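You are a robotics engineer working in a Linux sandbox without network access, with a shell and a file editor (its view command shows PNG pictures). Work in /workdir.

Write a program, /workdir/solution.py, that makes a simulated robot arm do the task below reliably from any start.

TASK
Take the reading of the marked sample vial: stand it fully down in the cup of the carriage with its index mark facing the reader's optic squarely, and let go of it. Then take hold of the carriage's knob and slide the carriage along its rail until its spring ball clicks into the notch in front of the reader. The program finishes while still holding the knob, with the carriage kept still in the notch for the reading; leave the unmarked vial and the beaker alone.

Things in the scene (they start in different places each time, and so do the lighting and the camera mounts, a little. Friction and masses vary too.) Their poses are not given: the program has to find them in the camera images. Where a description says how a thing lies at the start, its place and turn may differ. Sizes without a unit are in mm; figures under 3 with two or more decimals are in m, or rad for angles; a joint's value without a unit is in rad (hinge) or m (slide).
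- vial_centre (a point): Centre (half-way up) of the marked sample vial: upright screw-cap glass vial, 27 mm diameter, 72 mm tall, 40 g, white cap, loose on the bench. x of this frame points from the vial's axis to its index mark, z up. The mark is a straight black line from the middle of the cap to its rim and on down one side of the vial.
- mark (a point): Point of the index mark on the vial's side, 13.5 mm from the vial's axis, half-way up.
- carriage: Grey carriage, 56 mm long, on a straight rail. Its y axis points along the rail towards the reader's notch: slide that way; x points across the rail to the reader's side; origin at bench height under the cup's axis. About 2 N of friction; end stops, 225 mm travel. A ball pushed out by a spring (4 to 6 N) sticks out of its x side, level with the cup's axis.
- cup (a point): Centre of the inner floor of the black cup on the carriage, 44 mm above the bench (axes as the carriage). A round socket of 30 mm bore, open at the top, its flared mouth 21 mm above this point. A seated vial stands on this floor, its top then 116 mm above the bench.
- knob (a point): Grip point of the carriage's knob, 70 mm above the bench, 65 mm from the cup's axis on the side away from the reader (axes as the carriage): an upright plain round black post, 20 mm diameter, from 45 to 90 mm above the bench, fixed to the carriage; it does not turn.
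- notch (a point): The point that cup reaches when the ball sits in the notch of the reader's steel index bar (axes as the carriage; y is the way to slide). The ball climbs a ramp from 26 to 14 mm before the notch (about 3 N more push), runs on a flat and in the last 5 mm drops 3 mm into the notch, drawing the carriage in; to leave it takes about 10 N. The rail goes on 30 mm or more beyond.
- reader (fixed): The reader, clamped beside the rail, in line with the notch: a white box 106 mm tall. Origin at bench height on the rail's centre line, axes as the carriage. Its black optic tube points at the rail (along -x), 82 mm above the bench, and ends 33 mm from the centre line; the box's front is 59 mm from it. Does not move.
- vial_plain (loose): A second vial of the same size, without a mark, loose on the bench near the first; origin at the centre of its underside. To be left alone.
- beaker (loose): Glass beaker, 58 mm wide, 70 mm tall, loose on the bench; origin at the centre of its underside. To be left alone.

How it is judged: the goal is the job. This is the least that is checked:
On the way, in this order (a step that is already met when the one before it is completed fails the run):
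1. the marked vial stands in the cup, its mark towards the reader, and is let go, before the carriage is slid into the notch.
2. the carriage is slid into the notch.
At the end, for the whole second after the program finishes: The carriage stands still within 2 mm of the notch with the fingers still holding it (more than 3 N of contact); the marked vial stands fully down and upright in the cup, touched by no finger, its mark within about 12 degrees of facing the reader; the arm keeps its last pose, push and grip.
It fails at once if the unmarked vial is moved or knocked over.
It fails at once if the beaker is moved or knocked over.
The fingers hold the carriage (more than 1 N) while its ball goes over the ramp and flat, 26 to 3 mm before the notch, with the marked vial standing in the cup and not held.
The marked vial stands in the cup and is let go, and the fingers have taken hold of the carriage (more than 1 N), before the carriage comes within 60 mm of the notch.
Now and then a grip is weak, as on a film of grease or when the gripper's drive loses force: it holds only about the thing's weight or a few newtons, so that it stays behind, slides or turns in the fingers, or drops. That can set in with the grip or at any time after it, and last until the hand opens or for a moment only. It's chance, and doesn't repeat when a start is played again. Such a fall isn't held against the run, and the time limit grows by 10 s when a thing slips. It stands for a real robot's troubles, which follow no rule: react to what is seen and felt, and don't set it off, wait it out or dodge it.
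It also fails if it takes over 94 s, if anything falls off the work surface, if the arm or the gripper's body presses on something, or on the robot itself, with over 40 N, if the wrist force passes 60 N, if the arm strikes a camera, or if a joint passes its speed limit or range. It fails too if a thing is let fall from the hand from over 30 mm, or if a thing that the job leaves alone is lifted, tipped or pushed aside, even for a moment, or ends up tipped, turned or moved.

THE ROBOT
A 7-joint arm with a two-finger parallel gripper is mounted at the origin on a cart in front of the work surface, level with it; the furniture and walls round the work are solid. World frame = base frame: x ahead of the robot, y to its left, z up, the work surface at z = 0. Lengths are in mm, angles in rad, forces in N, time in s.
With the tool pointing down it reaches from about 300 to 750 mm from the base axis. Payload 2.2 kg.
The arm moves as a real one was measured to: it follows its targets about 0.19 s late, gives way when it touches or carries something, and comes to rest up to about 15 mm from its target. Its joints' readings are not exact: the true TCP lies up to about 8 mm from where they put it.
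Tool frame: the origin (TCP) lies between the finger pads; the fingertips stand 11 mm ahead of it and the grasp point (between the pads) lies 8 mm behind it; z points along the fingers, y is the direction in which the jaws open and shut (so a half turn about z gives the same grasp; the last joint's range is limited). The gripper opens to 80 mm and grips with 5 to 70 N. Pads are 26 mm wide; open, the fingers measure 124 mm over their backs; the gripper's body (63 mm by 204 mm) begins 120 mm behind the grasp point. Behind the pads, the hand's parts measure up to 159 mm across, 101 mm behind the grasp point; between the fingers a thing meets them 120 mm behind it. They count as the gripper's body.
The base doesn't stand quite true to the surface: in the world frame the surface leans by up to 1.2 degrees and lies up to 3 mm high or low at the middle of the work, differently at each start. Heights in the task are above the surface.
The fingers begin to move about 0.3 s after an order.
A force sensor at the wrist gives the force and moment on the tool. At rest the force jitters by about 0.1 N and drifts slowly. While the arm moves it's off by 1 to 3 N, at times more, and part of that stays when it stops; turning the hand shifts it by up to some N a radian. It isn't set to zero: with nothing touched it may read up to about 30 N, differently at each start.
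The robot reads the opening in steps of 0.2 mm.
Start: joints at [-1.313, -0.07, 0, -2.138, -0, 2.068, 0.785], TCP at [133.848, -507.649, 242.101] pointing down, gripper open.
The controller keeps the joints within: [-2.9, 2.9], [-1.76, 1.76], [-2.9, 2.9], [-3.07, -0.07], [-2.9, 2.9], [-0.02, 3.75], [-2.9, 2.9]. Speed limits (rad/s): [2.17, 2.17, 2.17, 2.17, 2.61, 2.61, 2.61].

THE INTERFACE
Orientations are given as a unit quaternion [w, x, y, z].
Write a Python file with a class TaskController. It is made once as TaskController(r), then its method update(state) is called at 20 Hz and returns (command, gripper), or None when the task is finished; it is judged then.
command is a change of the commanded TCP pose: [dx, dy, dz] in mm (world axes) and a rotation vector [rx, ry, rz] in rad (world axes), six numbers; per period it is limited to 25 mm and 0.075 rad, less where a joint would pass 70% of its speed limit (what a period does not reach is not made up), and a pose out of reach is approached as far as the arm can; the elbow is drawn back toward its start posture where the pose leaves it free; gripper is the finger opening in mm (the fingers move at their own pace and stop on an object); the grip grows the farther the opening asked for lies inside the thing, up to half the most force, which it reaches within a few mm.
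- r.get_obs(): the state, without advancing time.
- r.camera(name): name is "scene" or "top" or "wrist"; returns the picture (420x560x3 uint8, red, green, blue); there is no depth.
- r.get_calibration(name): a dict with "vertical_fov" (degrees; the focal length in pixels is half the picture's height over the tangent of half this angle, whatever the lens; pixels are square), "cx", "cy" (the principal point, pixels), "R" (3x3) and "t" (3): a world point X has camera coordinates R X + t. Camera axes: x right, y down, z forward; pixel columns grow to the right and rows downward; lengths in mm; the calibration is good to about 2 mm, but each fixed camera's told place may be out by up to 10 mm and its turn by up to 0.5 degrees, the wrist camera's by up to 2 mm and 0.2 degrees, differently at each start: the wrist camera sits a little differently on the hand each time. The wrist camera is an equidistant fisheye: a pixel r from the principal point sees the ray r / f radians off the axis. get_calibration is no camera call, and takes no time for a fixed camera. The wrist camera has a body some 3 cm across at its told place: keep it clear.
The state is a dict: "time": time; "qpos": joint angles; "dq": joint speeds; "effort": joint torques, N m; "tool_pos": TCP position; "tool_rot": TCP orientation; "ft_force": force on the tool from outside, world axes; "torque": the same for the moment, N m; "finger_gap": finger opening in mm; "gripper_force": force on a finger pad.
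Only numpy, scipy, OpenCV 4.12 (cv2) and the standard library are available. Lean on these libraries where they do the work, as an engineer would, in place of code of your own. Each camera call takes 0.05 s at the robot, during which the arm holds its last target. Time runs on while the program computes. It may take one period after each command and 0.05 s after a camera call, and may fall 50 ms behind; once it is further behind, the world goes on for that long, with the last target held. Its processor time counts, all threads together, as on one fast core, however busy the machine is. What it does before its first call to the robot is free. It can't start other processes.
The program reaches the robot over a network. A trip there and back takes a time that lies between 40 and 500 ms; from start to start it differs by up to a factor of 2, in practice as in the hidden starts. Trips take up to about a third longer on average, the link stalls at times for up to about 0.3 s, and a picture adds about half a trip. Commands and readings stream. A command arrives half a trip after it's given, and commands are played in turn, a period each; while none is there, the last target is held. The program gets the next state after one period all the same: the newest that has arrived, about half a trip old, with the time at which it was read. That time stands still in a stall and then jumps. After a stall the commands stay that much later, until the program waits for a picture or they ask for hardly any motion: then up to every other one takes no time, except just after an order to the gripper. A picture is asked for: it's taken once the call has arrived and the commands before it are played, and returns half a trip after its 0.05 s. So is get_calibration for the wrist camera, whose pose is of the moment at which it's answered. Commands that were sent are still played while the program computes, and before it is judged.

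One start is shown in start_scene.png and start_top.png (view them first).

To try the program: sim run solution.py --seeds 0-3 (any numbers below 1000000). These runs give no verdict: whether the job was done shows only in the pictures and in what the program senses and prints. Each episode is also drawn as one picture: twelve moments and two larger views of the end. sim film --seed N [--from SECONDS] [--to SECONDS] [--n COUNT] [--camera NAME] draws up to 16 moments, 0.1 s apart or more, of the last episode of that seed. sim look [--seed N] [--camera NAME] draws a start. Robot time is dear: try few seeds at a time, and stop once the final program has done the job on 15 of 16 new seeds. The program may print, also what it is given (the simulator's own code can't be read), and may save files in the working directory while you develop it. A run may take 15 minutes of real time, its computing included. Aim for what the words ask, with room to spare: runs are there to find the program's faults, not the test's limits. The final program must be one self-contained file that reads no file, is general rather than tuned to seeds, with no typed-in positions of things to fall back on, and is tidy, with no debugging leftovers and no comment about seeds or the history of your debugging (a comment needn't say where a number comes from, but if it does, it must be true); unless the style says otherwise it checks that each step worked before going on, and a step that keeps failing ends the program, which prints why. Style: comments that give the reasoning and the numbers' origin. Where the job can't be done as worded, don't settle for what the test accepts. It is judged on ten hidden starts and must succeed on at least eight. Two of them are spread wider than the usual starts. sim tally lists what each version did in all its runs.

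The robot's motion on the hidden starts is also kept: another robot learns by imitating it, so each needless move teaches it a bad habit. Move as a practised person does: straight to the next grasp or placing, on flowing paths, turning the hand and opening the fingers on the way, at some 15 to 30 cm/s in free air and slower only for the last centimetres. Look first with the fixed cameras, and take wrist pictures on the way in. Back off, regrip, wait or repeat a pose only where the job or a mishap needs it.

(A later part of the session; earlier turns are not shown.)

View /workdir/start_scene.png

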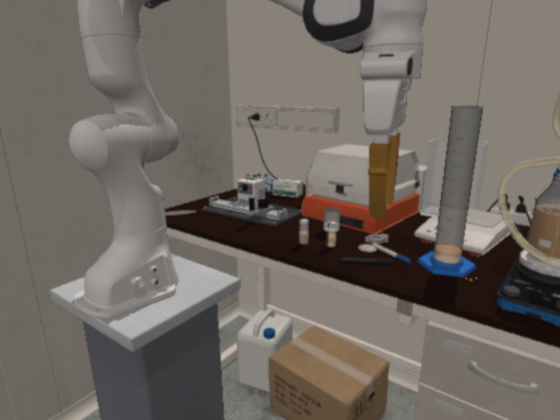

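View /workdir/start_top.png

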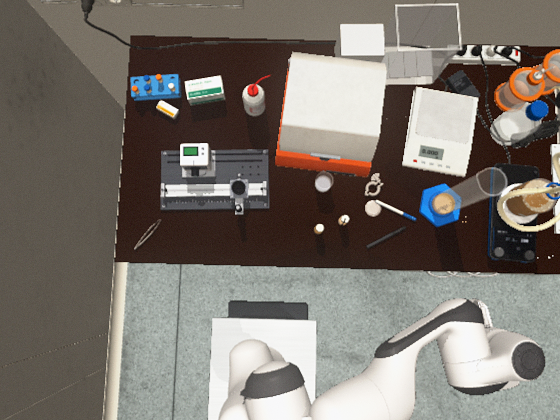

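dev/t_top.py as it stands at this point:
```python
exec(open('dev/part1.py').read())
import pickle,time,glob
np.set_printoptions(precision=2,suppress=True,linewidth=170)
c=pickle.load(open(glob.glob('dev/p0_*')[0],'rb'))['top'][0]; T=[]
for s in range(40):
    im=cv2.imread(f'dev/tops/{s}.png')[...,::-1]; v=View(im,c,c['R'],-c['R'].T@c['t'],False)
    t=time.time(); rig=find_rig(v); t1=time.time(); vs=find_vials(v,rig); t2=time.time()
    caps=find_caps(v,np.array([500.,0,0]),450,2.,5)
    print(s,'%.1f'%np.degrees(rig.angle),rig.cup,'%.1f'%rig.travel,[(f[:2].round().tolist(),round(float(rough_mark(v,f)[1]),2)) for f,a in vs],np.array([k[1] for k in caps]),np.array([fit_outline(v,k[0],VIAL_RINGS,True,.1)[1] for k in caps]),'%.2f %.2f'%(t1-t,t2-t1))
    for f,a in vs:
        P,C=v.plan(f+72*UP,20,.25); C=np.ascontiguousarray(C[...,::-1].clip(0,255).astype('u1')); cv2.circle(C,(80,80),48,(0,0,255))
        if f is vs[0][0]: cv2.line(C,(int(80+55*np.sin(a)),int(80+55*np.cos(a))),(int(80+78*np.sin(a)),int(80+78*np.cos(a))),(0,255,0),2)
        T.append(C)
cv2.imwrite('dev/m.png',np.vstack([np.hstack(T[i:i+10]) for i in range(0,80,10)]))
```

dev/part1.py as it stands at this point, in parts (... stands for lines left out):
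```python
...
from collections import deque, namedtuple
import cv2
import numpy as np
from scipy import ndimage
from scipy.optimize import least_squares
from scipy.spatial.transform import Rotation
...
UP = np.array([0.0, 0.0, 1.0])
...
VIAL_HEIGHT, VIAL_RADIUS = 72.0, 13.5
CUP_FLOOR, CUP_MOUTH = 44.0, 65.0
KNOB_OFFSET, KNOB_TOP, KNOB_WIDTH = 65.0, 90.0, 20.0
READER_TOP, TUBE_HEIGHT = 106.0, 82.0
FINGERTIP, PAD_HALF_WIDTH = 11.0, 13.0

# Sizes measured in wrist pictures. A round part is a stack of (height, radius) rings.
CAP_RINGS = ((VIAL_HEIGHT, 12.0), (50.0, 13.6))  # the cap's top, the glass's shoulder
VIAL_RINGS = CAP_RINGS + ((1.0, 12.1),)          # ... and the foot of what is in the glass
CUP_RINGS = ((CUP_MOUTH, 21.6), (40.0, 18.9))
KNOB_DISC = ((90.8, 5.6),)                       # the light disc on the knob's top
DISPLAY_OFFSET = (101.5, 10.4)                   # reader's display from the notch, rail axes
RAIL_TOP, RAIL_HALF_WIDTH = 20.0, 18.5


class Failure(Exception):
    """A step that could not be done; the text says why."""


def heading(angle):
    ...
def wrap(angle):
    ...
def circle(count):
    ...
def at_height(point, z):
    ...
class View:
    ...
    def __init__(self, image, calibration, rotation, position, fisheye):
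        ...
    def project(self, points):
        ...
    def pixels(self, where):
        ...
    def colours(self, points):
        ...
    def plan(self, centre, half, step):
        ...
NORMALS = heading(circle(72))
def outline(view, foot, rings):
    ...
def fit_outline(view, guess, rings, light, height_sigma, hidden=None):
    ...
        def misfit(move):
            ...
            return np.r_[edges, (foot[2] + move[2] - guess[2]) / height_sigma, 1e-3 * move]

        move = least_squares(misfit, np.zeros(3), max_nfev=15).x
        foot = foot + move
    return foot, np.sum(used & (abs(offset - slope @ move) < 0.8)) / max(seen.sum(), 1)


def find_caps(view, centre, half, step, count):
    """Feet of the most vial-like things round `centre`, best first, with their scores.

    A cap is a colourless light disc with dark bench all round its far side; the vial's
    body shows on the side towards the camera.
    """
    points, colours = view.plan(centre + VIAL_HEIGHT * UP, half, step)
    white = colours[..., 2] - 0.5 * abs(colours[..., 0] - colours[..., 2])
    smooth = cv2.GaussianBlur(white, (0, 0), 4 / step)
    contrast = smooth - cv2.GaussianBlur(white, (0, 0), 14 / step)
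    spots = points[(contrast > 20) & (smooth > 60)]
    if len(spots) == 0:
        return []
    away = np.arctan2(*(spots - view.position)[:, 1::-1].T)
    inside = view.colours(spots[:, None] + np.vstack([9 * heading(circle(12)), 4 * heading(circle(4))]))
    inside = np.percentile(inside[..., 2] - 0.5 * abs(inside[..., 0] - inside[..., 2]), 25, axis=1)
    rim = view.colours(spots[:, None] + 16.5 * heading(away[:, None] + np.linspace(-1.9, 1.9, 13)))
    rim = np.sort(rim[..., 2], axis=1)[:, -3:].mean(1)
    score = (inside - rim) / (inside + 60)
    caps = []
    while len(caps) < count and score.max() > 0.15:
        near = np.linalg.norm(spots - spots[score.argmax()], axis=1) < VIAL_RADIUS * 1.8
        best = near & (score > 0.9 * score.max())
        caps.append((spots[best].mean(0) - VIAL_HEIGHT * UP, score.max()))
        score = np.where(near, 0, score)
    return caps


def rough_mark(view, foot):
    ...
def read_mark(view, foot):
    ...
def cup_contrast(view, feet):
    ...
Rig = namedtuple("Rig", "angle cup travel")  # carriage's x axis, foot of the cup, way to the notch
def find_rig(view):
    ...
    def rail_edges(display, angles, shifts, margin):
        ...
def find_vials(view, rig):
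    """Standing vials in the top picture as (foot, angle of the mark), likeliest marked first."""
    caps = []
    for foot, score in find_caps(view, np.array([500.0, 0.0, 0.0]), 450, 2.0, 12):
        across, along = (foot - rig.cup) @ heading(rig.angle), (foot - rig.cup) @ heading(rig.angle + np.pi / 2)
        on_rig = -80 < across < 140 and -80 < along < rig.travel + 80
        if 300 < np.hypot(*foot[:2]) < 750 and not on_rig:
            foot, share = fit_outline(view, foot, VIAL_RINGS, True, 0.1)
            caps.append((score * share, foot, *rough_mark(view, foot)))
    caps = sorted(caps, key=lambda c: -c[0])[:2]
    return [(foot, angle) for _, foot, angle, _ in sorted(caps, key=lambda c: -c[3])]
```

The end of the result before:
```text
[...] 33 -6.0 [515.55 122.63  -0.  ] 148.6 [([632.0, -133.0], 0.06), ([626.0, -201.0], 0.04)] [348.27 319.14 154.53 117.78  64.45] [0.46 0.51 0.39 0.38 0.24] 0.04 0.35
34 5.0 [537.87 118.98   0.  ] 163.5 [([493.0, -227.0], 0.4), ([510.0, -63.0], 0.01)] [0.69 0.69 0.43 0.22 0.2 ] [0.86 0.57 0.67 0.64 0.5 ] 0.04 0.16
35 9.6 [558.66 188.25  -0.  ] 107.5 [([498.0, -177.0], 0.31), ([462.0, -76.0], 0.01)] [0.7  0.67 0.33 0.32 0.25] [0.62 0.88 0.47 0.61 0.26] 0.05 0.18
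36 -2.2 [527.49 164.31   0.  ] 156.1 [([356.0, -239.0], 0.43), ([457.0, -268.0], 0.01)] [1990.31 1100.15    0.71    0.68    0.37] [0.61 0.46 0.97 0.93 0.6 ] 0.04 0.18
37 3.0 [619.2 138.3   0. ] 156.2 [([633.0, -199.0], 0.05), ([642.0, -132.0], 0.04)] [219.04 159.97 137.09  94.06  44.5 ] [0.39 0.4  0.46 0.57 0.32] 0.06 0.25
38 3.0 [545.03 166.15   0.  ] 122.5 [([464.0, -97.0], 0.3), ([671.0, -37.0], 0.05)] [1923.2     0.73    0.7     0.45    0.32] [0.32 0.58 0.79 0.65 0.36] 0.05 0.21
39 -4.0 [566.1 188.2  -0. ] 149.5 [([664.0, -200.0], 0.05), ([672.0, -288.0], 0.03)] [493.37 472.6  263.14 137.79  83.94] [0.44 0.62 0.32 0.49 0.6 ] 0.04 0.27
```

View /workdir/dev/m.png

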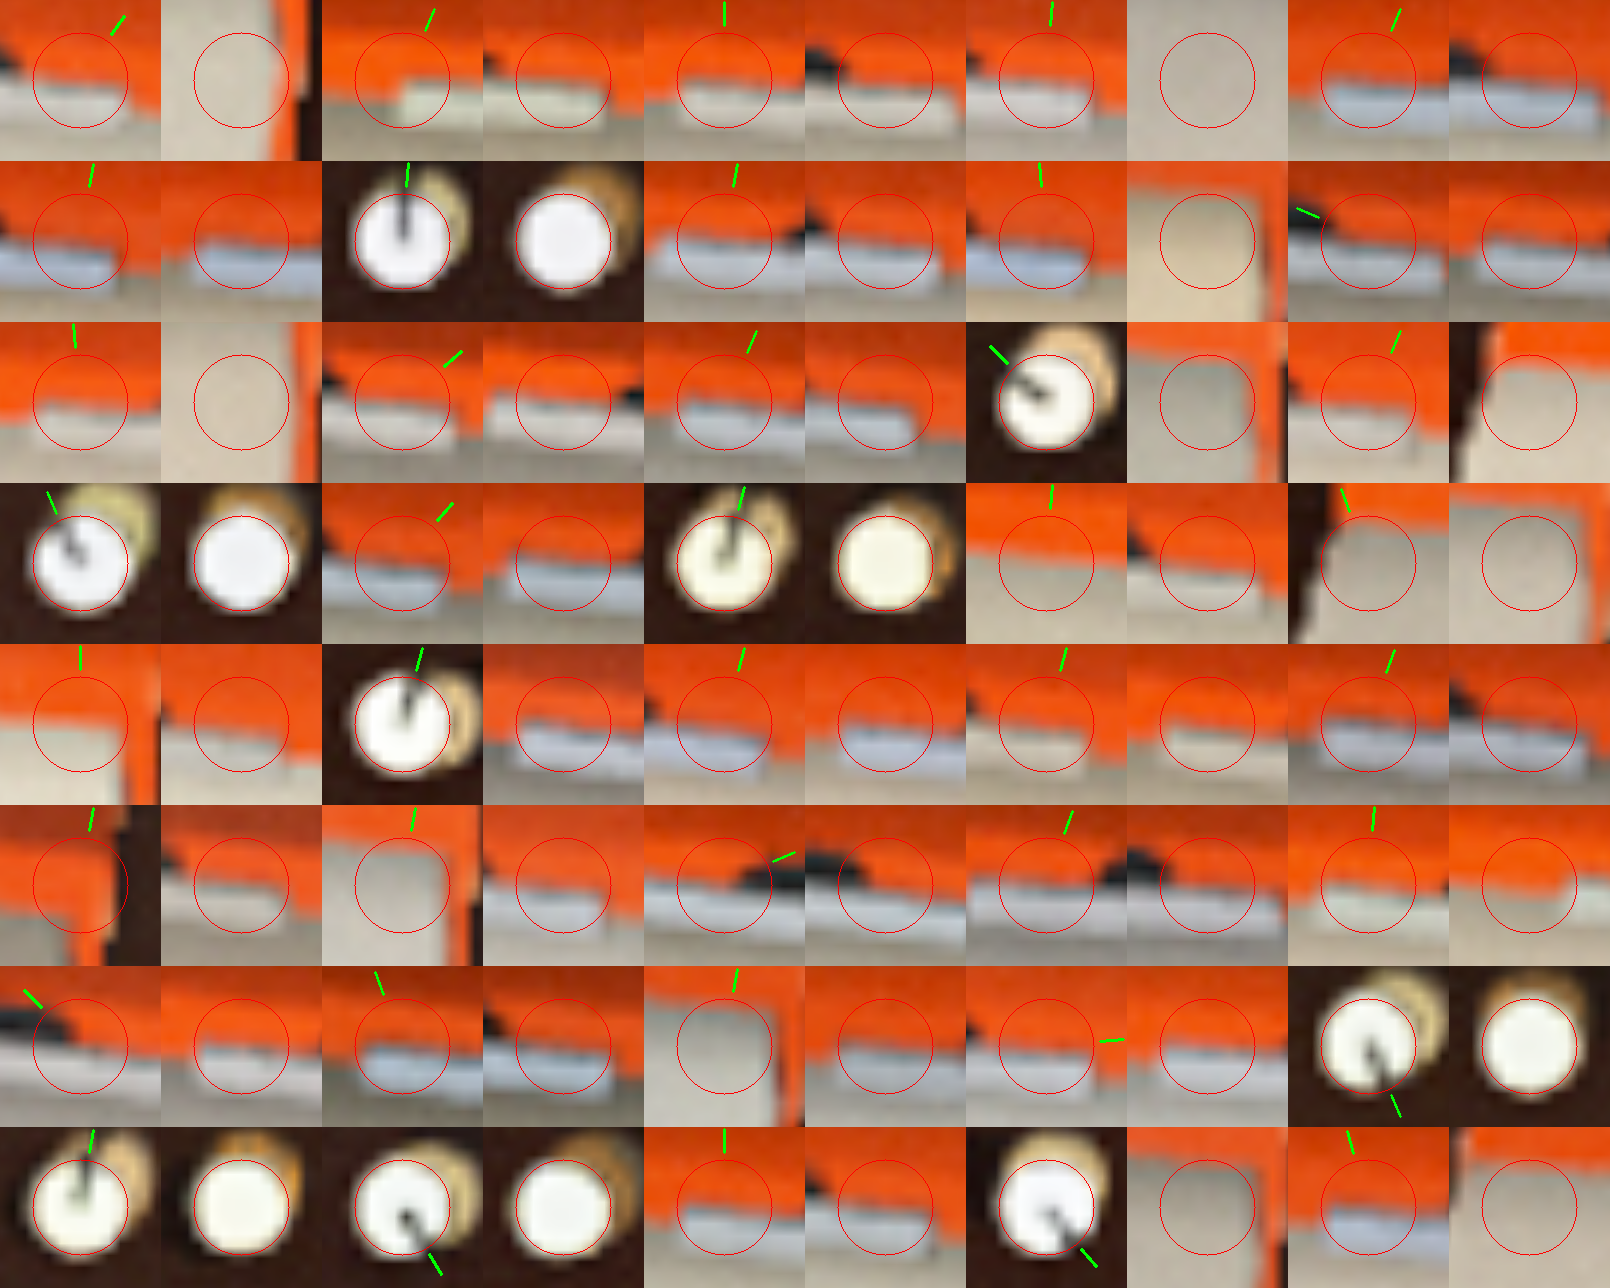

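```bash
cd /workdir; python3 - <<'E'
s=open('dev/part1.py').read()
s=s.replace('''    white = colours[..., 2] - 0.5 * abs(colours[..., 0] - colours[..., 2])
''','''    white = whiteness(colours)
''').replace('''    inside = np.percentile(inside[..., 2] - 0.5 * abs(inside[..., 0] - inside[..., 2]), 25, axis=1)
''','''    inside = np.sort(whiteness(inside), axis=1)[:, 4]  # the mark covers up to a quarter
''').replace('''def find_caps(''','''def whiteness(colours):
    return np.maximum(colours[..., 2] - 0.5 * abs(colours[..., 0] - colours[..., 2]), 0)


def find_caps(''').replace("(contrast > 20) & (smooth > 60)","(contrast > 0.25 * smooth) & (smooth > 60)").replace("450, 2.0, 12)","450, 2.5, 6)")
open('dev/part1.py','w').write(s)
E
python3 dev/t_top.py
```

View /workdir/dev/m.png

```text
0 -11.8 [523.33  64.78   0.  ] 173.6 [([425.0, -143.0], 0.4), ([472.0, -102.0], 0.01)] [0.72 0.68 0.43 0.36 0.27] [0.61 1.   0.62 0.4  0.62] 0.07 0.11
1 11.0 [574.89 134.58   0.  ] 142.3 [([513.0, -87.0], 0.35), ([488.0, -211.0], 0.02)] [0.71 0.69 0.38 0.33 0.2 ] [0.85 1.   0.68 0.58 0.58] 0.04 0.08
2 -8.2 [523.49  71.2   -0.  ] 168.0 [([514.0, -154.0], 0.46), ([489.0, -101.0], 0.01)] [0.74 0.72 0.45 0.31 0.27] [0.6  1.   0.67 0.6  0.42] 0.05 0.10
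3 2.4 [559.31 188.7   -0.  ] 136.1 [([506.0, -239.0], 0.31), ([479.0, -165.0], 0.01)] [0.69 0.69 0.39 0.34 0.31] [0.6  0.94 0.64 0.6  0.5 ] 0.05 0.09
4 -8.2 [521.76 115.35   0.  ] 128.5 [([450.0, -93.0], 0.47), ([458.0, -233.0], 0.01)] [0.74 0.73 0.44 0.4  0.35] [0.68 0.93 0.6  0.61 0.38] 0.04 0.08
5 -4.4 [527.52 165.56  -0.  ] 153.4 [([428.0, -152.0], 0.42), ([483.0, -194.0], 0.01)] [0.74 0.73 0.43 0.42 0.38] [0.53 0.88 0.53 0.67 0.54] 0.04 0.08
6 -4.4 [552.09  92.     0.  ] 148.1 [([455.0, -131.0], 0.46), ([504.0, -216.0], 0.01)] [0.7  0.69 0.38 0.32 0.24] [0.71 0.85 0.62 0.69 0.47] 0.05 0.09
7 -5.8 [553.4  149.69   0.  ] 163.0 [([472.0, -7.0], 0.41), ([443.0, -244.0], 0.01)] [0.73 0.69 0.41 0.39 0.31] [0.54 0.64 0.65 0.67 0.49] 0.04 0.09
8 7.0 [539.36 112.93   0.  ] 156.3 [([493.0, -135.0], 0.34), ([429.0, -247.0], 0.01)] [0.72 0.71 0.36 0.34 0.29] [0.94 0.83 0.62 0.46 0.42] 0.05 0.10
9 5.6 [620.03  53.99   0.  ] 185.5 [([548.0, -233.0], 0.44), ([453.0, -132.0], 0.01)] [0.74 0.72 0.39 0.34 0.28] [0.58 0.88 0.62 0.57 0.57] 0.05 0.09
10 -6.8 [549.84  93.91  -0.  ] 124.9 [([453.0, -252.0], 0.4), ([489.0, -69.0], 0.01)] [0.67 0.67 0.42 0.33 0.24] [0.54 0.94 0.62 0.31 0.64] 0.04 0.07
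11 -11.8 [490.37 109.65   0.  ] 158.7 [([439.0, -260.0], 0.43), ([447.0, -166.0], 0.01)] [0.72 0.72 0.38 0.35 0.31] [0.97 0.61 0.42 0.58 0.43] 0.05 0.08
12 -9.2 [530.11 144.84  -0.  ] 115.3 [([464.0, -193.0], 0.44), ([464.0, -123.0], 0.01)] [0.74 0.73 0.39 0.36 0.35] [0.6  0.96 0.69 0.49 0.6 ] 0.04 0.08
13 -4.8 [624.02 181.9   -0.  ] 161.6 [([497.0, -179.0], 0.43), ([551.0, -100.0], 0.01)] [0.7  0.67 0.37 0.32 0.28] [0.88 0.97 0.64 0.64 0.38] 0.05 0.08
14 9.0 [619.05 156.42  -0.  ] 152.5 [([510.0, -200.0], 0.42), ([497.0, -123.0], 0.01)] [0.71 0.69 0.43 0.23 0.22] [0.58 0.93 0.67 0.36 0.38] 0.05 0.13
15 -10.0 [565.78 114.69   0.  ] 127.3 [([553.0, -209.0], 0.31), ([515.0, -137.0], 0.01)] [0.71 0.68 0.42 0.33 0.29] [0.57 0.94 0.62 0.64 0.49] 0.05 0.07
16 -3.4 [586.89  82.69   0.  ] 132.6 [([461.0, -159.0], 0.36), ([513.0, -125.0], 0.01)] [0.74 0.72 0.44 0.26 0.23] [0.58 0.94 0.62 0.57 0.35] 0.04 0.12
17 -2.0 [601.69 117.73   0.  ] 134.2 [([479.0, -142.0], 0.35), ([405.0, -166.0], 0.01)] [0.67 0.66 0.44 0.24 0.23] [0.6  0.99 0.62 0.56 0.54] 0.08 0.09
18 -9.4 [530.86 151.67  -0.  ] 150.4 [([474.0, -124.0], 0.3), ([503.0, -226.0], 0.01)] [0.7  0.7  0.33 0.31 0.31] [0.94 0.93 0.62 0.53 0.5 ] 0.04 0.08
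19 -9.4 [513.89 147.2   -0.  ] 164.7 [([507.0, -50.0], 0.37), ([466.0, -228.0], 0.01)] [0.71 0.7  0.4  0.33 0.3 ] [0.88 0.93 0.67 0.43 0.56] 0.04 0.08
20 1.4 [539.75 204.16  -0.  ] 114.1 [([437.0, -53.0], 0.42), ([487.0, -219.0], 0.01)] [0.66 0.65 0.31 0.28 0.28] [0.89 0.94 0.6  0.51 0.44] 0.06 0.06
21 -11.2 [538.   200.21   0.  ] 157.8 [([344.0, -234.0], 0.44), ([452.0, -86.0], 0.01)] [0.72 0.71 0.42 0.32 0.28] [0.96 0.62 0.62 0.47 0.67] 0.05 0.08
22 2.6 [527.25  50.54  -0.  ] 191.0 [([439.0, -252.0], 0.5), ([454.0, -116.0], 0.01)] [0.75 0.72 0.43 0.32 0.29] [0.61 0.99 0.6  0.61 0.39] 0.05 0.12
23 -11.0 [615.53 205.62  -0.  ] 160.6 [([548.0, -162.0], 0.26), ([479.0, -196.0], 0.01)] [0.7  0.7  0.4  0.33 0.31] [0.88 0.94 0.64 0.68 0.43] 0.05 0.09
24 -0.2 [558.71 170.55   0.  ] 144.7 [([553.0, -65.0], 0.38), ([446.0, -239.0], 0.01)] [0.71 0.71 0.4  0.38 0.27] [1.   0.57 0.64 0.6  0.62] 0.05 0.10
25 -4.4 [533.2  59.2  -0. ] 140.7 [([519.0, -214.0], 0.3), ([443.0, -100.0], 0.01)] [0.68 0.65 0.34 0.33 0.17] [0.62 0.93 0.61 0.57 0.47] 0.05 0.11
26 5.0 [586.89 171.94  -0.  ] 148.0 [([384.0, -197.0], 0.35), ([421.0, -102.0], 0.01)] [0.72 0.71 0.33 0.33 0.27] [0.65 0.86 0.61 0.6  0.39] 0.05 0.09
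27 -5.6 [557.99  87.57   0.  ] 168.5 [([491.0, -141.0], 0.39), ([466.0, -200.0], 0.01)] [0.73 0.72 0.5  0.4  0.26] [0.56 0.96 0.67 0.65 0.43] 0.05 0.08
28 -9.6 [582.35 154.09   0.  ] 136.4 [([506.0, -203.0], 0.42), ([517.0, -135.0], 0.01)] [0.74 0.71 0.43 0.4  0.3 ] [0.57 0.93 0.67 0.6  0.65] 0.05 0.08
29 -5.8 [516.38 183.36   0.  ] 135.0 [([471.0, -152.0], 0.62), ([454.0, -252.0], 0.01)] [0.71 0.71 0.35 0.35 0.34] [0.97 0.72 0.6  0.4  0.42] 0.05 0.09
30 1.0 [571.58  93.95  -0.  ] 170.4 [([469.0, -193.0], 0.42), ([522.0, -108.0], 0.01)] [0.71 0.7  0.34 0.32 0.28] [0.97 0.56 0.58 0.51 0.24] 0.05 0.10
31 -1.2 [591.81 145.59   0.  ] 101.4 [([501.0, -147.0], 0.37), ([470.0, -97.0], 0.01)] [0.72 0.71 0.39 0.39 0.28] [0.92 0.62 0.68 0.61 0.56] 0.05 0.09
32 -4.6 [537.75 202.28  -0.  ] 165.0 [([462.0, -78.0], 0.36), ([469.0, -214.0], 0.01)] [0.74 0.72 0.45 0.35 0.34] [0.57 0.68 0.69 0.43 0.42] 0.05 0.07
33 -6.0 [515.55 122.63  -0.  ] 148.6 [([425.0, -212.0], 0.34), ([431.0, -296.0], 0.01)] [0.73 0.71 0.42 0.32 0.31] [0.86 0.97 0.65 0.53 0.4 ] 0.05 0.11
34 5.0 [537.87 118.98   0.  ] 163.5 [([493.0, -227.0], 0.41), ([510.0, -63.0], 0.01)] [0.69 0.69 0.45 0.26 0.2 ] [0.86 0.57 0.67 0.57 0.5 ] 0.05 0.08
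35 9.6 [558.66 188.25  -0.  ] 107.5 [([498.0, -177.0], 0.31), ([462.0, -76.0], 0.01)] [0.71 0.67 0.33 0.33 0.26] [0.62 0.88 0.47 0.61 0.64] 0.05 0.08
36 -2.2 [527.49 164.31   0.  ] 156.1 [([356.0, -239.0], 0.43), ([457.0, -268.0], 0.01)] [0.71 0.68 0.37 0.22 0.22] [0.97 0.93 0.61 0.67 0.36] 0.05 0.10
37 3.0 [619.2 138.3   0. ] 156.2 [([496.0, -221.0], 0.47), ([413.0, -137.0], 0.01)] [0.74 0.73 0.38 0.35 0.29] [0.64 0.93 0.61 0.56 0.42] 0.05 0.10
38 3.0 [545.03 166.15   0.  ] 122.5 [([464.0, -97.0], 0.3), ([463.0, -215.0], 0.01)] [0.73 0.7  0.46 0.34 0.33] [0.58 0.79 0.65 0.54 0.36] 0.05 0.09
39 -4.0 [566.1 188.2  -0. ] 149.5 [([510.0, -246.0], 0.41), ([531.0, -148.0], 0.01)] [0.74 0.71 0.44 0.36 0.32] [0.69 0.94 0.4  0.58 0.71] 0.04 0.10
```

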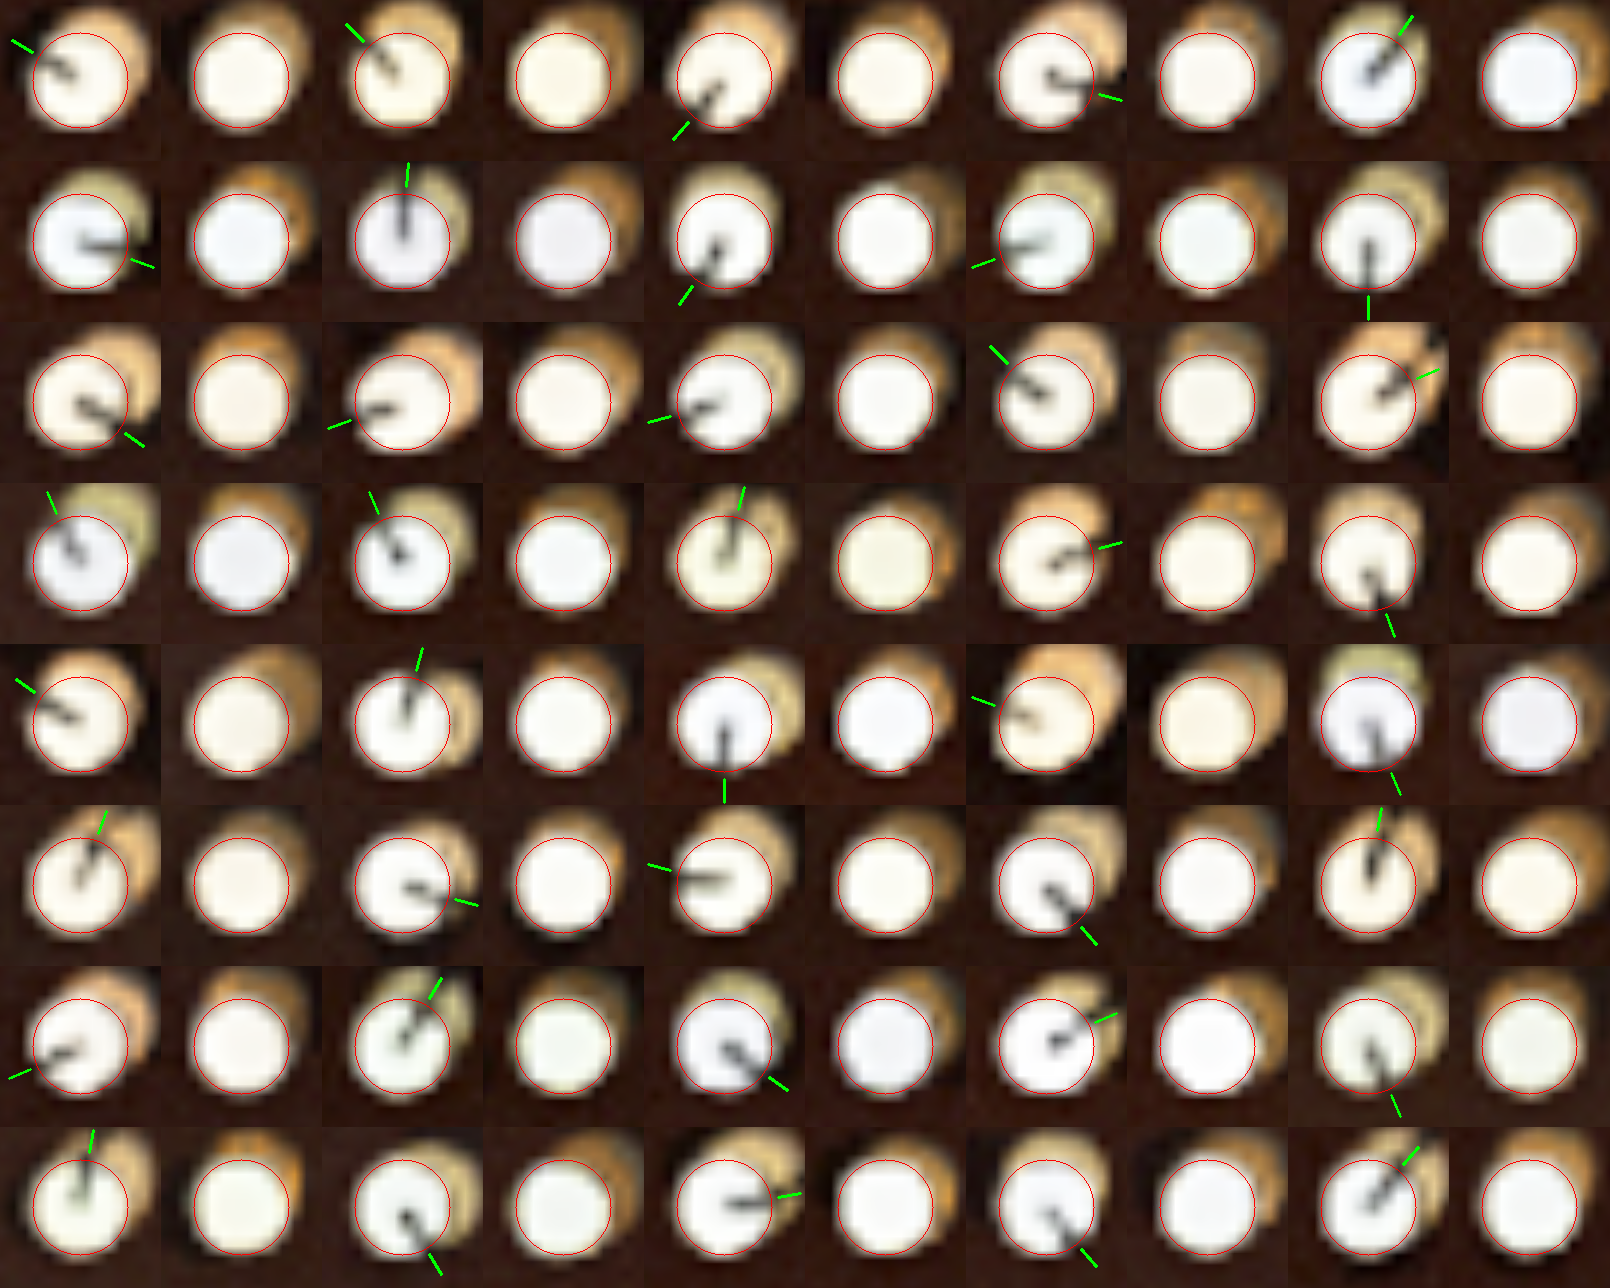

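```bash
cd /workdir; cat > dev/b.py <<'E'
import numpy as np,pickle,glob
d=pickle.load(open(glob.glob('dev/p0_*')[0],'rb')); c=d['scene'][0]; f=210/np.tan(np.radians(c['vertical_fov']/2)); C=-c['R'].T@c['t']; T=np.array([305.4,-37.9,1599.6])
for px,ap in [((697,322),(756,-42)),((643,470),(690,-30)),((752,467),(662,-130)),((860,480),(652,-222)),((645,540),(668,-20)),((1405,75),(None))]:
    if ap is None: continue
    r=c['R'].T@np.array([(px[0]/5+179.6-c['cx'])/f,(px[1]/5+89.6-c['cy'])/f,1]); q=np.r_[ap,30]-T
    s=np.linalg.lstsq(np.stack([r,-q],1),T-C,rcond=None)[0]; print((C+s[0]*r).round(),(T+s[1]*q).round())
E
python3 dev/b.py
```

```text
[704. -50. 233.] [698. -41. 231.]
[663. -27. 131.] [665. -31. 131.]
[ 640. -130.  146.] [ 636. -123.  145.]
[ 631. -216.  147.] [ 627. -209.  145.]
[662. -28.  79.] [657. -21.  78.]
```

```bash
cd /workdir; python3 - <<'E'
s=open('dev/part1.py').read()
s=s.replace('''            foot, share = fit_outline(view, foot, VIAL_RINGS, True, 0.1)
            caps.append((score * share, foot, *rough_mark(view, foot)))
    caps = sorted(caps, key=lambda c: -c[0])[:2]
    return [(foot, angle) for _, foot, angle, _ in sorted(caps, key=lambda c: -c[3])]
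''','''            foot, _ = fit_outline(view, foot, VIAL_RINGS, True, 0.1)
            caps.append((foot, *rough_mark(view, foot)))
    return [(foot, angle) for foot, angle, _ in sorted(caps[:2], key=lambda c: -c[2])]
''').replace("for foot, score in find_caps(view, np.array([500","for foot, _ in find_caps(view, np.array([500")
s+='''

def find_cup(view, guess, hidden):
    """Foot of the cup near `guess` in a wrist picture, or None."""
    places, _ = view.plan(guess, 30, 2.0)
    contrast = cup_contrast(view, places)
    foot, share = fit_outline(view, places.reshape(-1, 3)[contrast.argmax()], CUP_RINGS, False, 5.0, hidden)
    return foot if share > 0.45 else None


def find_knob(view, guess):
    """Foot of the knob near `guess` in a wrist picture, or None: a light disc in a black ring."""
    (height, _), = KNOB_DISC
    places = view.plan(guess, 14, 1.0)[0].reshape(-1, 1, 3)
    disc = view.colours(places + height * UP + 3.8 * heading(circle(8)))[..., 2].min(1)
    ring = view.colours(places + height * UP + 8.0 * heading(circle(12)))[..., 2].mean(1)
    foot, share = fit_outline(view, places[np.argmax((disc + 10) / (ring + 10)), 0], KNOB_DISC, True, 1.0)
    return foot if share > 0.6 else None


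def tube_offset(view, notch, angle):
    """How far along the rail the optic tube's middle lies from the guess `notch`, or None."""
    ticks = np.arange(-26, 26.1, 0.25)
    lines = (notch + TUBE_HEIGHT * UP + np.arange(37.0, 48.0)[:, None, None] * heading(angle)
             + ticks[:, None] * heading(angle + np.pi / 2))
    rise = ndimage.gaussian_filter1d(np.log(view.colours(lines)[..., 2].mean(0) + 20), 3, order=1)
    width = round(TUBE_WIDTH / 0.25)
    start = np.argmax(np.minimum(-rise[:-width], rise[width:]))
    near = np.arange(-6, 7)
    first, last = np.clip(start + near, 0, None), np.clip(start + width + near, None, len(ticks) - 1)
    first, last = first[rise[first].argmin()], last[rise[last].argmax()]
    return (ticks[first] + ticks[last]) / 2 if min(-rise[first], rise[last]) > 0.012 else None


class Surroundings:
    """Room round a place on the bench, from the top picture: what is not bench-coloured is in the way."""

    STEP, HALF = 2.0, 200.0

    def __init__(self, view, foot):
        self.foot = foot
        points, colours = view.plan(at_height(foot, 50), self.HALF, self.STEP)
        colours = cv2.GaussianBlur(colours, (0, 0), 1)
        distance = np.linalg.norm((points - foot)[..., :2], axis=-1)
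        bench = np.percentile(colours[distance < 120], 40, axis=0)
        taken = (colours - bench).max(-1) > 28
        # Things broader than a beaker are appliances, tall enough to meet the gripper's body.
        bulky = cv2.morphologyEx(taken.astype(np.uint8), cv2.MORPH_OPEN, np.ones((45, 45), np.uint8))
        bulky[points[..., 0] < foot[0]] = 0  # towards the robot it is the floor that shows
        self.free = ndimage.distance_transform_edt(~taken | (distance < 27)) * self.STEP
        self.inside_bulky = ndimage.distance_transform_edt(bulky) * self.STEP

    def sample(self, field, yaw, shape):
        points = shape @ np.stack([heading(yaw), heading(yaw + np.pi / 2)])
        return ndimage.map_coordinates(field, ((points[:, :2] + self.HALF) / self.STEP).T, order=1)

    def crowding(self, yaw):
        """A cost for gripping here with the hand at `yaw`: 0 with room to spare, about 1 when tight."""
        fingers = np.array([(x, y) for x in (-PAD_HALF_WIDTH, 0, PAD_HALF_WIDTH) for y in (-42, -28, 28, 42)])
        body_and_camera = np.array([(x, y) for x in (-32, 32) for y in (-102, 102)] + [(92, -15), (92, 15)])
        return ((max(0.0, 20 - self.sample(self.free, yaw, fingers).min()) / 8) ** 2
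                + (self.sample(self.inside_bulky, yaw, body_and_camera).max() / 20) ** 2)
'''
s=s.replace("RAIL_TOP, RAIL_HALF_WIDTH = 20.0, 18.5","RAIL_TOP, RAIL_HALF_WIDTH, TUBE_WIDTH = 20.0, 18.5, 23.0")
open('dev/part1.py','w').write(s)
E
cat > dev/part2.py <<'E'


# ---------------------------------------------------------------------------- moving

PERIOD = 0.05
SPEED, TURN_RATE, RAMP = 250.0, 1.25, 0.5  # free air; the interface allows 1.5 rad/s
DOWN = Rotation.from_euler("x", np.pi)


def turn_of(pose):
    """A pose is (x, y, z, yaw, pitch, roll); with all angles zero the tool points down."""
    return Rotation.from_euler("ZYX", pose[3:]) * DOWN


def pose_at(position, yaw, pitch=0.0):
    return np.r_[position, yaw, pitch, 0.0]


class Arm:
    """Smooth motion as a sum of overlapping strokes, with the arm's offset from its target taken out."""

    def __init__(self, robot):
        self.robot = robot
        self.state = robot.get_obs()
        self.wish = np.zeros(6)
        self.wish = self.pose
        self.goal, self.sent = self.wish.copy(), self.wish.copy()
        self.strokes = []
        self.opening = 80.0
        self.offset = np.zeros(6)
        self.free = np.ones(6)  # 0 for a direction in which the hand is in contact

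        self.lens = robot.get_calibration("wrist")
        trip = robot.get_obs()["time"] - self.state["time"]
        tool = self.turn.as_matrix()
        self.mount_turn = self.lens["R"] @ tool
        self.mount_place = tool.T @ (-self.lens["R"].T @ self.lens["t"] - self.position)
        # A logged run fitted a delay of one trip plus 0.11 s, followed by two lags of 0.066 s.
        self.delay = round((np.clip(trip, 0.04, 0.5) + 0.11) / PERIOD)
        self.history = deque([self.sent] * (self.delay + 4), self.delay + 4)
        self.lagged = [self.sent.copy(), self.sent.copy()]
        self.forces = deque([self.state["ft_force"]], 4)

    @property
    def position(self):
        return np.array(self.state["tool_pos"], float)

    @property
    def turn(self):
        return Rotation.from_quat(self.state["tool_rot"], scalar_first=True)

    @property
    def pose(self):
        angles = (self.turn * DOWN.inv()).as_euler("ZYX")
        return np.r_[self.position, self.wish[3:] + wrap(angles - self.wish[3:])]

    @property
    def force(self):
        return np.mean(self.forces, axis=0)

    @property
    def gap(self):
        return self.state["finger_gap"]

    def sense(self, state):
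        self.state = state
        self.forces.append(state["ft_force"])

    def follow_model(self):
        """Advance by one period the pose that the readings would show if the arm had no offset."""
        self.history.append(self.sent)
        self.lagged[0] += 0.43 * (self.history[-1 - self.delay] - self.lagged[0])
        self.lagged[1] += 0.43 * (self.lagged[0] - self.lagged[1])

    def command(self):
        """The next change of the commanded pose."""
        for change, shares in self.strokes:
            self.wish = self.wish + change * shares.popleft()
        self.strokes = [stroke for stroke in self.strokes if stroke[1]]
        # The link's delay varies, so the offset is learnt only on axes that have been slow of late.
        unrest = (np.ptp(self.history, axis=0) + abs(self.lagged[1] - self.history[0])) / [4, 4, 4, .02, .02, .02]
        self.offset += 0.2 * self.free / (1 + unrest ** 2) * (self.pose - self.lagged[1] - self.offset)
        self.offset = np.clip(self.offset, *np.outer([-1, 1], [25, 25, 25, 0.2, 0.1, 0.1]))
        step = self.wish - self.offset - self.sent
        step /= max(1.0, np.linalg.norm(step[:3]) / 24, np.linalg.norm(step[3:]) / 0.072)
        turn = turn_of(self.sent + step) * turn_of(self.sent).inv()
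        self.sent = self.sent + step
        self.follow_model()
        return np.r_[step[:3], turn.as_rotvec()]

    def stroke(self, goal, speed=SPEED, ramp=RAMP):
        """Start a move to `goal` on top of those under way; returns its duration."""
        change = goal - self.goal
        cruise = max(np.linalg.norm(change[:3]) / speed, np.linalg.norm(change[3:]) / TURN_RATE)
        ramp = min(ramp, max(np.sqrt(cruise * ramp), 0.15))
        duration = max(cruise, ramp) + ramp
        times = (np.arange(int(np.ceil(duration / PERIOD))) + 0.5) * PERIOD
        rate = np.sin(np.clip(np.minimum(times, len(times) * PERIOD - times) / ramp, 0, 1) * np.pi / 2) ** 2
        self.strokes.append((change, deque(rate / rate.sum())))
        self.goal = np.array(goal, float)
        return len(times) * PERIOD

    def nudge(self, shift):
        self.wish = self.wish + np.r_[shift, 0, 0, 0]
        self.goal = self.goal + np.r_[shift, 0, 0, 0]

    def halt(self):
        self.strokes, self.goal = [], self.wish.copy()

    @property
    def time_left(self):
        return max((len(shares) for _, shares in self.strokes), default=0) * PERIOD

    def picture(self, name):
        """Take a picture. The newest state that has arrived with it is of the same moment."""
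        before = self.state["time"]
        image = self.robot.camera(name)
        self.sense(self.robot.get_obs())
        for _ in range(round((self.state["time"] - before) / PERIOD)):
            self.follow_model()
        if name != "wrist":
            fixed = self.robot.get_calibration(name)
            return View(image, fixed, fixed["R"], -fixed["R"].T @ fixed["t"], False)
        tool = self.turn.as_matrix()
        return View(image, self.lens, self.mount_turn @ tool.T, self.position + tool @ self.mount_place, True)


# ---------------------------------------------------------------------------- the job

VIAL_GRIP = 46.0    # TCP above the vial's foot: pads on the glass, tips 14 above the cup's mouth when seated
KNOB_GRIP = 68.0    # TCP above the bench: tips 12 above the knob's lower end
HOVER = 116.0       # TCP above the bench for the look at the vial: tips 33 above the caps
CARRY = 110.0       # the carried vial's foot above the bench: 20 above the knob
OPEN, SHUT = 52.0, 10.0  # 12 clear on each side of the vial; far enough inside vial and knob for full grip
TRIES = 4

Held = namedtuple("Held", "foot axis mark")  # the vial's foot, axis and mark direction in the tool frame


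class Mishap(Exception):
    """The vial is not where it should be; the job goes on from wherever it is found."""


def last_joint(position, yaw):
    """The last joint's angle with the tool pointing down, as it follows from the start pose."""
    return np.pi / 4 + np.arctan2(position[1], position[0]) - yaw


class TaskController:
    """The job is a generator that yields once for each control period."""

    def __init__(self, robot):
        self.arm = Arm(robot)
        self.script = self.job()

    def update(self, state):
        self.arm.sense(state)
        try:
            next(self.script)
        except StopIteration:
            return None
        except Failure as failure:
            print(f"Gave up at {state['time']:.1f} s: {failure}")
            return None
        return self.arm.command(), self.arm.opening

    def until(self, done, timeout, check=None):
        """Let the motion run until `done()`; returns whether that came about in time."""
        for _ in range(round(timeout / PERIOD)):
            if check:
                check()
            if done():
                return True
            yield
        return done()

    def move(self, goal, speed=SPEED, overlap=0.0, check=None):
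        """Move to `goal`, returning `overlap` seconds early so that the next move blends in."""
        self.arm.stroke(goal, speed)
        yield from self.until(lambda: self.arm.time_left <= overlap, 30, check)

    def arrived(self, sideways, upright):
        error = self.arm.position - self.arm.goal[:3]
        return np.hypot(*error[:2]) < sideways and abs(error[2]) < upright

    def grip(self, width):
        """Close the fingers; returns whether they came to rest firmly on something of that width."""
        arm = self.arm
        arm.opening = SHUT
        gaps = deque(maxlen=3)

        def stopped():
            gaps.append(arm.gap)
            return len(gaps) == 3 and np.ptp(gaps) < 0.5 and arm.gap < width + 6
        yield from self.until(lambda: arm.gap < width + 10, 2.5)
        arm.free[:] = 0
        yield from self.until(stopped, 1.5)
        log('grip', arm.gap, arm.state['gripper_force'])
        return abs(arm.gap - width) < 4.5

    def release(self, width):
        arm = self.arm
        arm.opening = OPEN
        if not (yield from self.until(lambda: arm.gap > width + 6, 3)):
            raise Failure("the fingers do not open")
        arm.free[:] = 1

    def job(self):
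        self.top = self.arm.picture("top")
        self.rig = find_rig(self.top)
        self.shift = np.zeros(3)  # from the top camera's frame to the one the joints report
        vials = find_vials(self.top, self.rig)
        log('rig', np.degrees(self.rig.angle), self.rig.cup, self.rig.travel, vials)
        foot, mark = yield from self.go_to_vial(vials)
        held = yield from self.pick(foot, mark)
        held = yield from self.carry(held, foot)
        yield from self.seat(held)
        knob = yield from self.go_to_knob()
        yield from self.slide(knob)

    def choose_yaw(self, foot, mark):
        """The hand's yaw at the vial that leaves room for the hand and takes the least time turning."""
        arm, rig, room = self.arm, self.rig, Surroundings(self.top, foot)
        approach = np.linalg.norm(foot[:2] - arm.goal[:2]) / SPEED
        transfer = np.linalg.norm(foot - rig.cup) / SPEED
        options = []
        for yaw in np.radians(np.arange(-180, 240, 5)):
            crowding = room.crowding(yaw)
            for turn in wrap(rig.angle - mark) + np.array([-2, 0, 2]) * np.pi:
                # 0.35 rad inside the joint's range: the top camera reads the mark only roughly.
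                if max(abs(last_joint(foot, yaw)), abs(last_joint(rig.cup, yaw + turn))) < 2.55:
                    turning = np.array([yaw - arm.goal[3], turn, yaw + turn - rig.angle])
                    times = abs(turning) / TURN_RATE
                    cost = np.maximum(times, [approach, transfer, 0.5]).sum() + 0.3 * times.sum()
                    options.append((cost + 2 * crowding, yaw, turn, crowding))
        log('yaw', np.degrees(min(options)[1:3]), min(options)[3])
        return min(options)[1:3]

    def go_to_vial(self, vials):
        """Hover over the marked vial; returns its foot and the mark's direction as the wrist sees them."""
        arm = self.arm
        for rough_foot, rough_angle in vials:
            yaw, self.planned_turn = self.choose_yaw(rough_foot, rough_angle)
            arm.opening = OPEN
            yield from self.move(pose_at(at_height(rough_foot + self.shift, HOVER), yaw))
            view = arm.picture("wrist")
            caps = find_caps(view, rough_foot + self.shift, 36, 1.5, 2)
            for foot, _ in sorted(caps, key=lambda cap: np.linalg.norm(cap[0] - rough_foot - self.shift)):
                foot, share = fit_outline(view, foot, VIAL_RINGS, True, 4.0)
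                mark = read_mark(view, foot)
                log('vial', foot, share, mark, rough_angle)
                if share > 0.5 and mark is not None:
                    self.shift = foot - at_height(rough_foot, 0)
                    return foot, mark
        raise Failure("found no vial with a mark")

    def pick(self, foot, mark):
        """Take the standing vial; returns how it lies in the hand."""
        arm = self.arm
        yield from self.move(pose_at(foot + VIAL_GRIP * UP, arm.goal[3]), speed=130)
        yield from self.until(lambda: self.arrived(3.5, 12), 1.5)
        if not (yield from self.grip(2 * VIAL_RADIUS)):
            raise Mishap("the fingers closed on nothing")
        view = arm.picture("wrist")
        jaws = arm.turn.apply([0, 1, 0])
        centred = foot - jaws * ((foot - arm.position) @ jaws)
        foot, share = fit_outline(view, centred, VIAL_RINGS, True, 2.0)
        seen = read_mark(view, foot)
        to_tool = arm.turn.inv()
        held = Held(*to_tool.apply([foot - arm.position, UP, heading(mark if seen is None else seen)]))
        log('held', foot, share, seen, held.foot)
        return held

    def check_hold(self):
        if self.arm.gap < 2 * VIAL_RADIUS - 7:
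            raise Mishap("the vial slipped out of the fingers")

    def holding_at(self, held, foot):
        """The pose that puts the held vial's foot at `foot` with its mark towards the reader."""
        x, y, _ = DOWN.apply(held.mark)
        yaw = self.place_yaw + wrap(self.rig.angle - np.arctan2(y, x) - self.place_yaw)
        return pose_at(foot - turn_of(pose_at(foot, yaw)).apply(held.foot), yaw)

    def carry(self, held, start):
        """Lift the vial over everything and bring it to just behind the cup, as the wrist camera sees it."""
        arm = self.arm
        self.place_yaw = arm.goal[3] + self.planned_turn
        cup = self.rig.cup + self.shift
        goal = self.holding_at(held, cup + CARRY * UP)
        goal[:3] -= 25 * heading(goal[3])  # from here the vial does not hide the cup
        arm.stroke(np.r_[arm.goal[:2], goal[2], arm.goal[3:]])
        yield from self.until(lambda: arm.wish[2] > start[2] + VIAL_GRIP + 45, 3, self.check_hold)
        arm.free[:] = 1
        yield from self.move(goal, check=self.check_hold)
        view = arm.picture("wrist")
        self.check_hold()
        foot = arm.position + arm.turn.apply(held.foot)
        silhouette = cv2.convexHull(outline(view, foot, ((0, 16), (VIAL_HEIGHT, 16))).astype(np.float32))

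        def hidden(pixels):
            return np.array([cv2.pointPolygonTest(silhouette, tuple(p), False) > 0 for p in pixels])
        self.cup = find_cup(view, cup, hidden)
        log('cup', self.cup, cup, 'mark', read_mark(view, foot), self.rig.angle, fit_outline(view, foot, CAP_RINGS[:1], True, 2.0), foot)
        if self.cup is None:
            raise Failure("the wrist camera does not find the cup")
        self.notch = self.cup + self.rig.travel * heading(self.rig.angle + np.pi / 2)
        return held

    def seat(self, held):
        """Lower the vial into the cup until the floor is felt, and let go."""
        arm = self.arm

        def foot_error():
            return arm.position + arm.turn.apply(held.foot) - self.cup - CUP_FLOOR * UP
        yield from self.move(self.holding_at(held, self.cup + (CUP_MOUTH + 8) * UP), 110, check=self.check_hold)
        yield from self.until(lambda: np.hypot(*foot_error()[:2]) < 2.0, 1.5, self.check_hold)
        log('above', foot_error())
        unloaded = arm.force
        arm.free[2] = 0
        arm.stroke(self.holding_at(held, self.cup + (CUP_FLOOR - 4) * UP), 45, 0.25)

        def pressed():
            if foot_error()[2] < CUP_MOUTH - CUP_FLOOR:
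                arm.free[:] = 0
            return (arm.force - unloaded)[2] > 4
        felt = yield from self.until(pressed, arm.time_left + 0.5, self.check_hold)
        if not felt:
            arm.stroke(arm.goal - np.r_[8 * UP, 0, 0, 0], 15)
            felt = yield from self.until(pressed, arm.time_left + 0.5, self.check_hold)
        arm.halt()
        log('seated', felt, foot_error(), arm.force - unloaded)
        yield from self.release(2 * VIAL_RADIUS)

    def go_to_knob(self):
        """Arc over to the knob and look at it and at the seated vial; returns the knob's foot."""
        arm, angle = self.arm, self.rig.angle
        knob = self.cup - KNOB_OFFSET * heading(angle)
        clear = self.cup[2] + CUP_FLOOR + VIAL_HEIGHT + FINGERTIP + 12
        arm.stroke(np.r_[arm.goal[:2], clear, arm.goal[3:]])
        yield from self.until(lambda: arm.wish[2] > clear - 20, 2)
        yield from self.move(pose_at(at_height(knob, clear), angle))
        view = arm.picture("wrist")
        seen = find_knob(view, knob)
        foot, share = fit_outline(view, seen + KNOB_OFFSET * heading(angle) + CUP_FLOOR * UP, CAP_RINGS, True, 3.0)
        log('knob', seen, knob, 'vial', foot, share, np.degrees(read_mark(view, foot) - angle))
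        return seen

    def slide(self, knob):
        arm, angle = self.arm, self.rig.angle
        x, y = heading(angle), heading(angle + np.pi / 2)
        yield from self.move(pose_at(knob + KNOB_GRIP * UP, angle), speed=130)
        yield from self.until(lambda: self.arrived(3.5, 12), 1.5)
        arm.opening = SHUT
        yield from self.until(lambda: False, 0.4)
        unloaded = arm.force
        yield from self.grip(KNOB_WIDTH)
        way = (self.notch - arm.position) @ y
        log('way', way)
        arm.stroke(arm.goal + np.r_[(way - 35) * y, 0, 0, 0], 150)
        second = False
        n = 0
        while n < 20:
            if not second and arm.time_left < 0.3:
                second = True
                arm.stroke(arm.goal + np.r_[45 * y, 0, 0, 0], 25, 0.3)
            n += arm.time_left == 0
            load = arm.force - unloaded
            log('s', (arm.position - self.notch) @ y, (arm.wish[:3] - self.notch) @ y, np.array([load @ x, load @ y, load[2]]), np.array([(arm.position - arm.wish[:3]) @ x, (arm.position - arm.wish[:3])[2]]), arm.gap, arm.state['gripper_force'])
            yield
        view = arm.picture("wrist")
        here = at_height(arm.position + KNOB_OFFSET * x, knob[2])
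        foot, share = fit_outline(view, here + CUP_FLOOR * UP, CAP_RINGS, True, 3.0)
        log('end', (foot - here) @ y, share, tube_offset(view, here, angle), (here - self.notch) @ y, np.degrees(read_mark(view, foot) - angle))
E
cat > dev/hooks.py <<'E'

import pickle, time as _time
np.set_printoptions(precision=2, suppress=True, linewidth=200, legacy='1.25')
_L = dict(pics=[], log=[]); _T = [0]
def log(*a):
    print('%.2f' % _T[0], *[round(float(x), 2) if isinstance(x, (float, np.floating)) else x for x in a])
_pic = Arm.picture
def _p(self, name):
    v = _pic(self, name); _T[0] = self.state['time']
    _L['pics'].append(dict(name=name, im=v.image.astype('u1'), R=v.rotation, C=v.position, f=v.focal, pp=v.principal, st=self.state)); return v
Arm.picture = _p
_up = TaskController.update
def _u(self, st):
    _T[0] = st['time']; r = None
    try:
        r = _up(self, st)
    except Exception:
        import traceback; print(traceback.format_exc())
    a = self.arm; _L['log'].append((st, a.wish.copy(), a.sent.copy(), a.offset.copy(), a.opening))
    if r is None:
        fn = '/workdir/dev/logs/%d.pkl' % (int(_time.time() * 1000) % 10**8); pickle.dump(_L, open(fn, 'wb')); print('LOG', fn, 'delay', a.delay)
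    return r
TaskController.update = _u
E
mkdir -p dev/logs; cat dev/part1.py dev/part2.py dev/hooks.py > dev/run.py; sim run dev/run.py --seeds 0
```

```text
seed 0: ran (13.92 s, 0.13 s of it while the program computed)
  peaks (forces smoothed over 0.04 s; joint_speed as a share of its limit): {'wrist_N': 9.99, 'joint_speed': 0.37}
  printed:
    0.32 rig -11.8 [523.24  64.71   0.  ] 173.7 [(array([ 424.85, -142.79,    0.  ]), 4.1887902047863905), (array([ 471.56, -102.03,   -0.  ]), 3.9269908169872414)]
    0.32 yaw [-115.   108.2] 0.0
    3.14 vial [ 423.92 -139.69   -1.19] 0.94 -2.16 4.19
    5.08 grip 24.33 35.0
    5.33 held [ 424.79 -145.14    0.03] 0.9 -2.14 [ 5.94  0.45 44.66]
    8.07 cup [517.95  65.6    4.76] [522.31  67.8   -1.19] mark -0.25 -0.21 (array([493.93,  67.78, 108.23]), 0.8055555555555556) [493.36  68.59 107.81]
    9.82 above [-1.8  0.4 30.6]
    10.62 seated True [ 3.19  0.1  18.48] [-0.97 -0.34  4.88]
    Traceback (most recent call last):
      File "/workdir/dev/run.py", line 701, in _u
        r = _up(self, st)
      File "/workdir/dev/run.py", line 471, in update
        next(self.script)
        ~~~~^^^^^^^^^^^^^
      File "/workdir/dev/run.py", line 530, in job
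        knob = yield from self.go_to_knob()
               ^^^^^^^^^^^^^^^^^^^^^^^^^^^^
      File "/workdir/dev/run.py", line 657, in go_to_knob
        log('knob', seen, knob, 'vial', foot, share, np.degrees(read_mark(view, foot) - angle))
                                                                ~~~~~~~~~~~~~~~~~~~~~~^~~~~~~
    TypeError: unsupported operand type(s) for -: 'NoneType' and 'float'
    
    LOG /workdir/dev/logs/16228515.pkl delay 4
seed 0 drawn, picture: /workdir/pics/film_3_0.png
1 run
```

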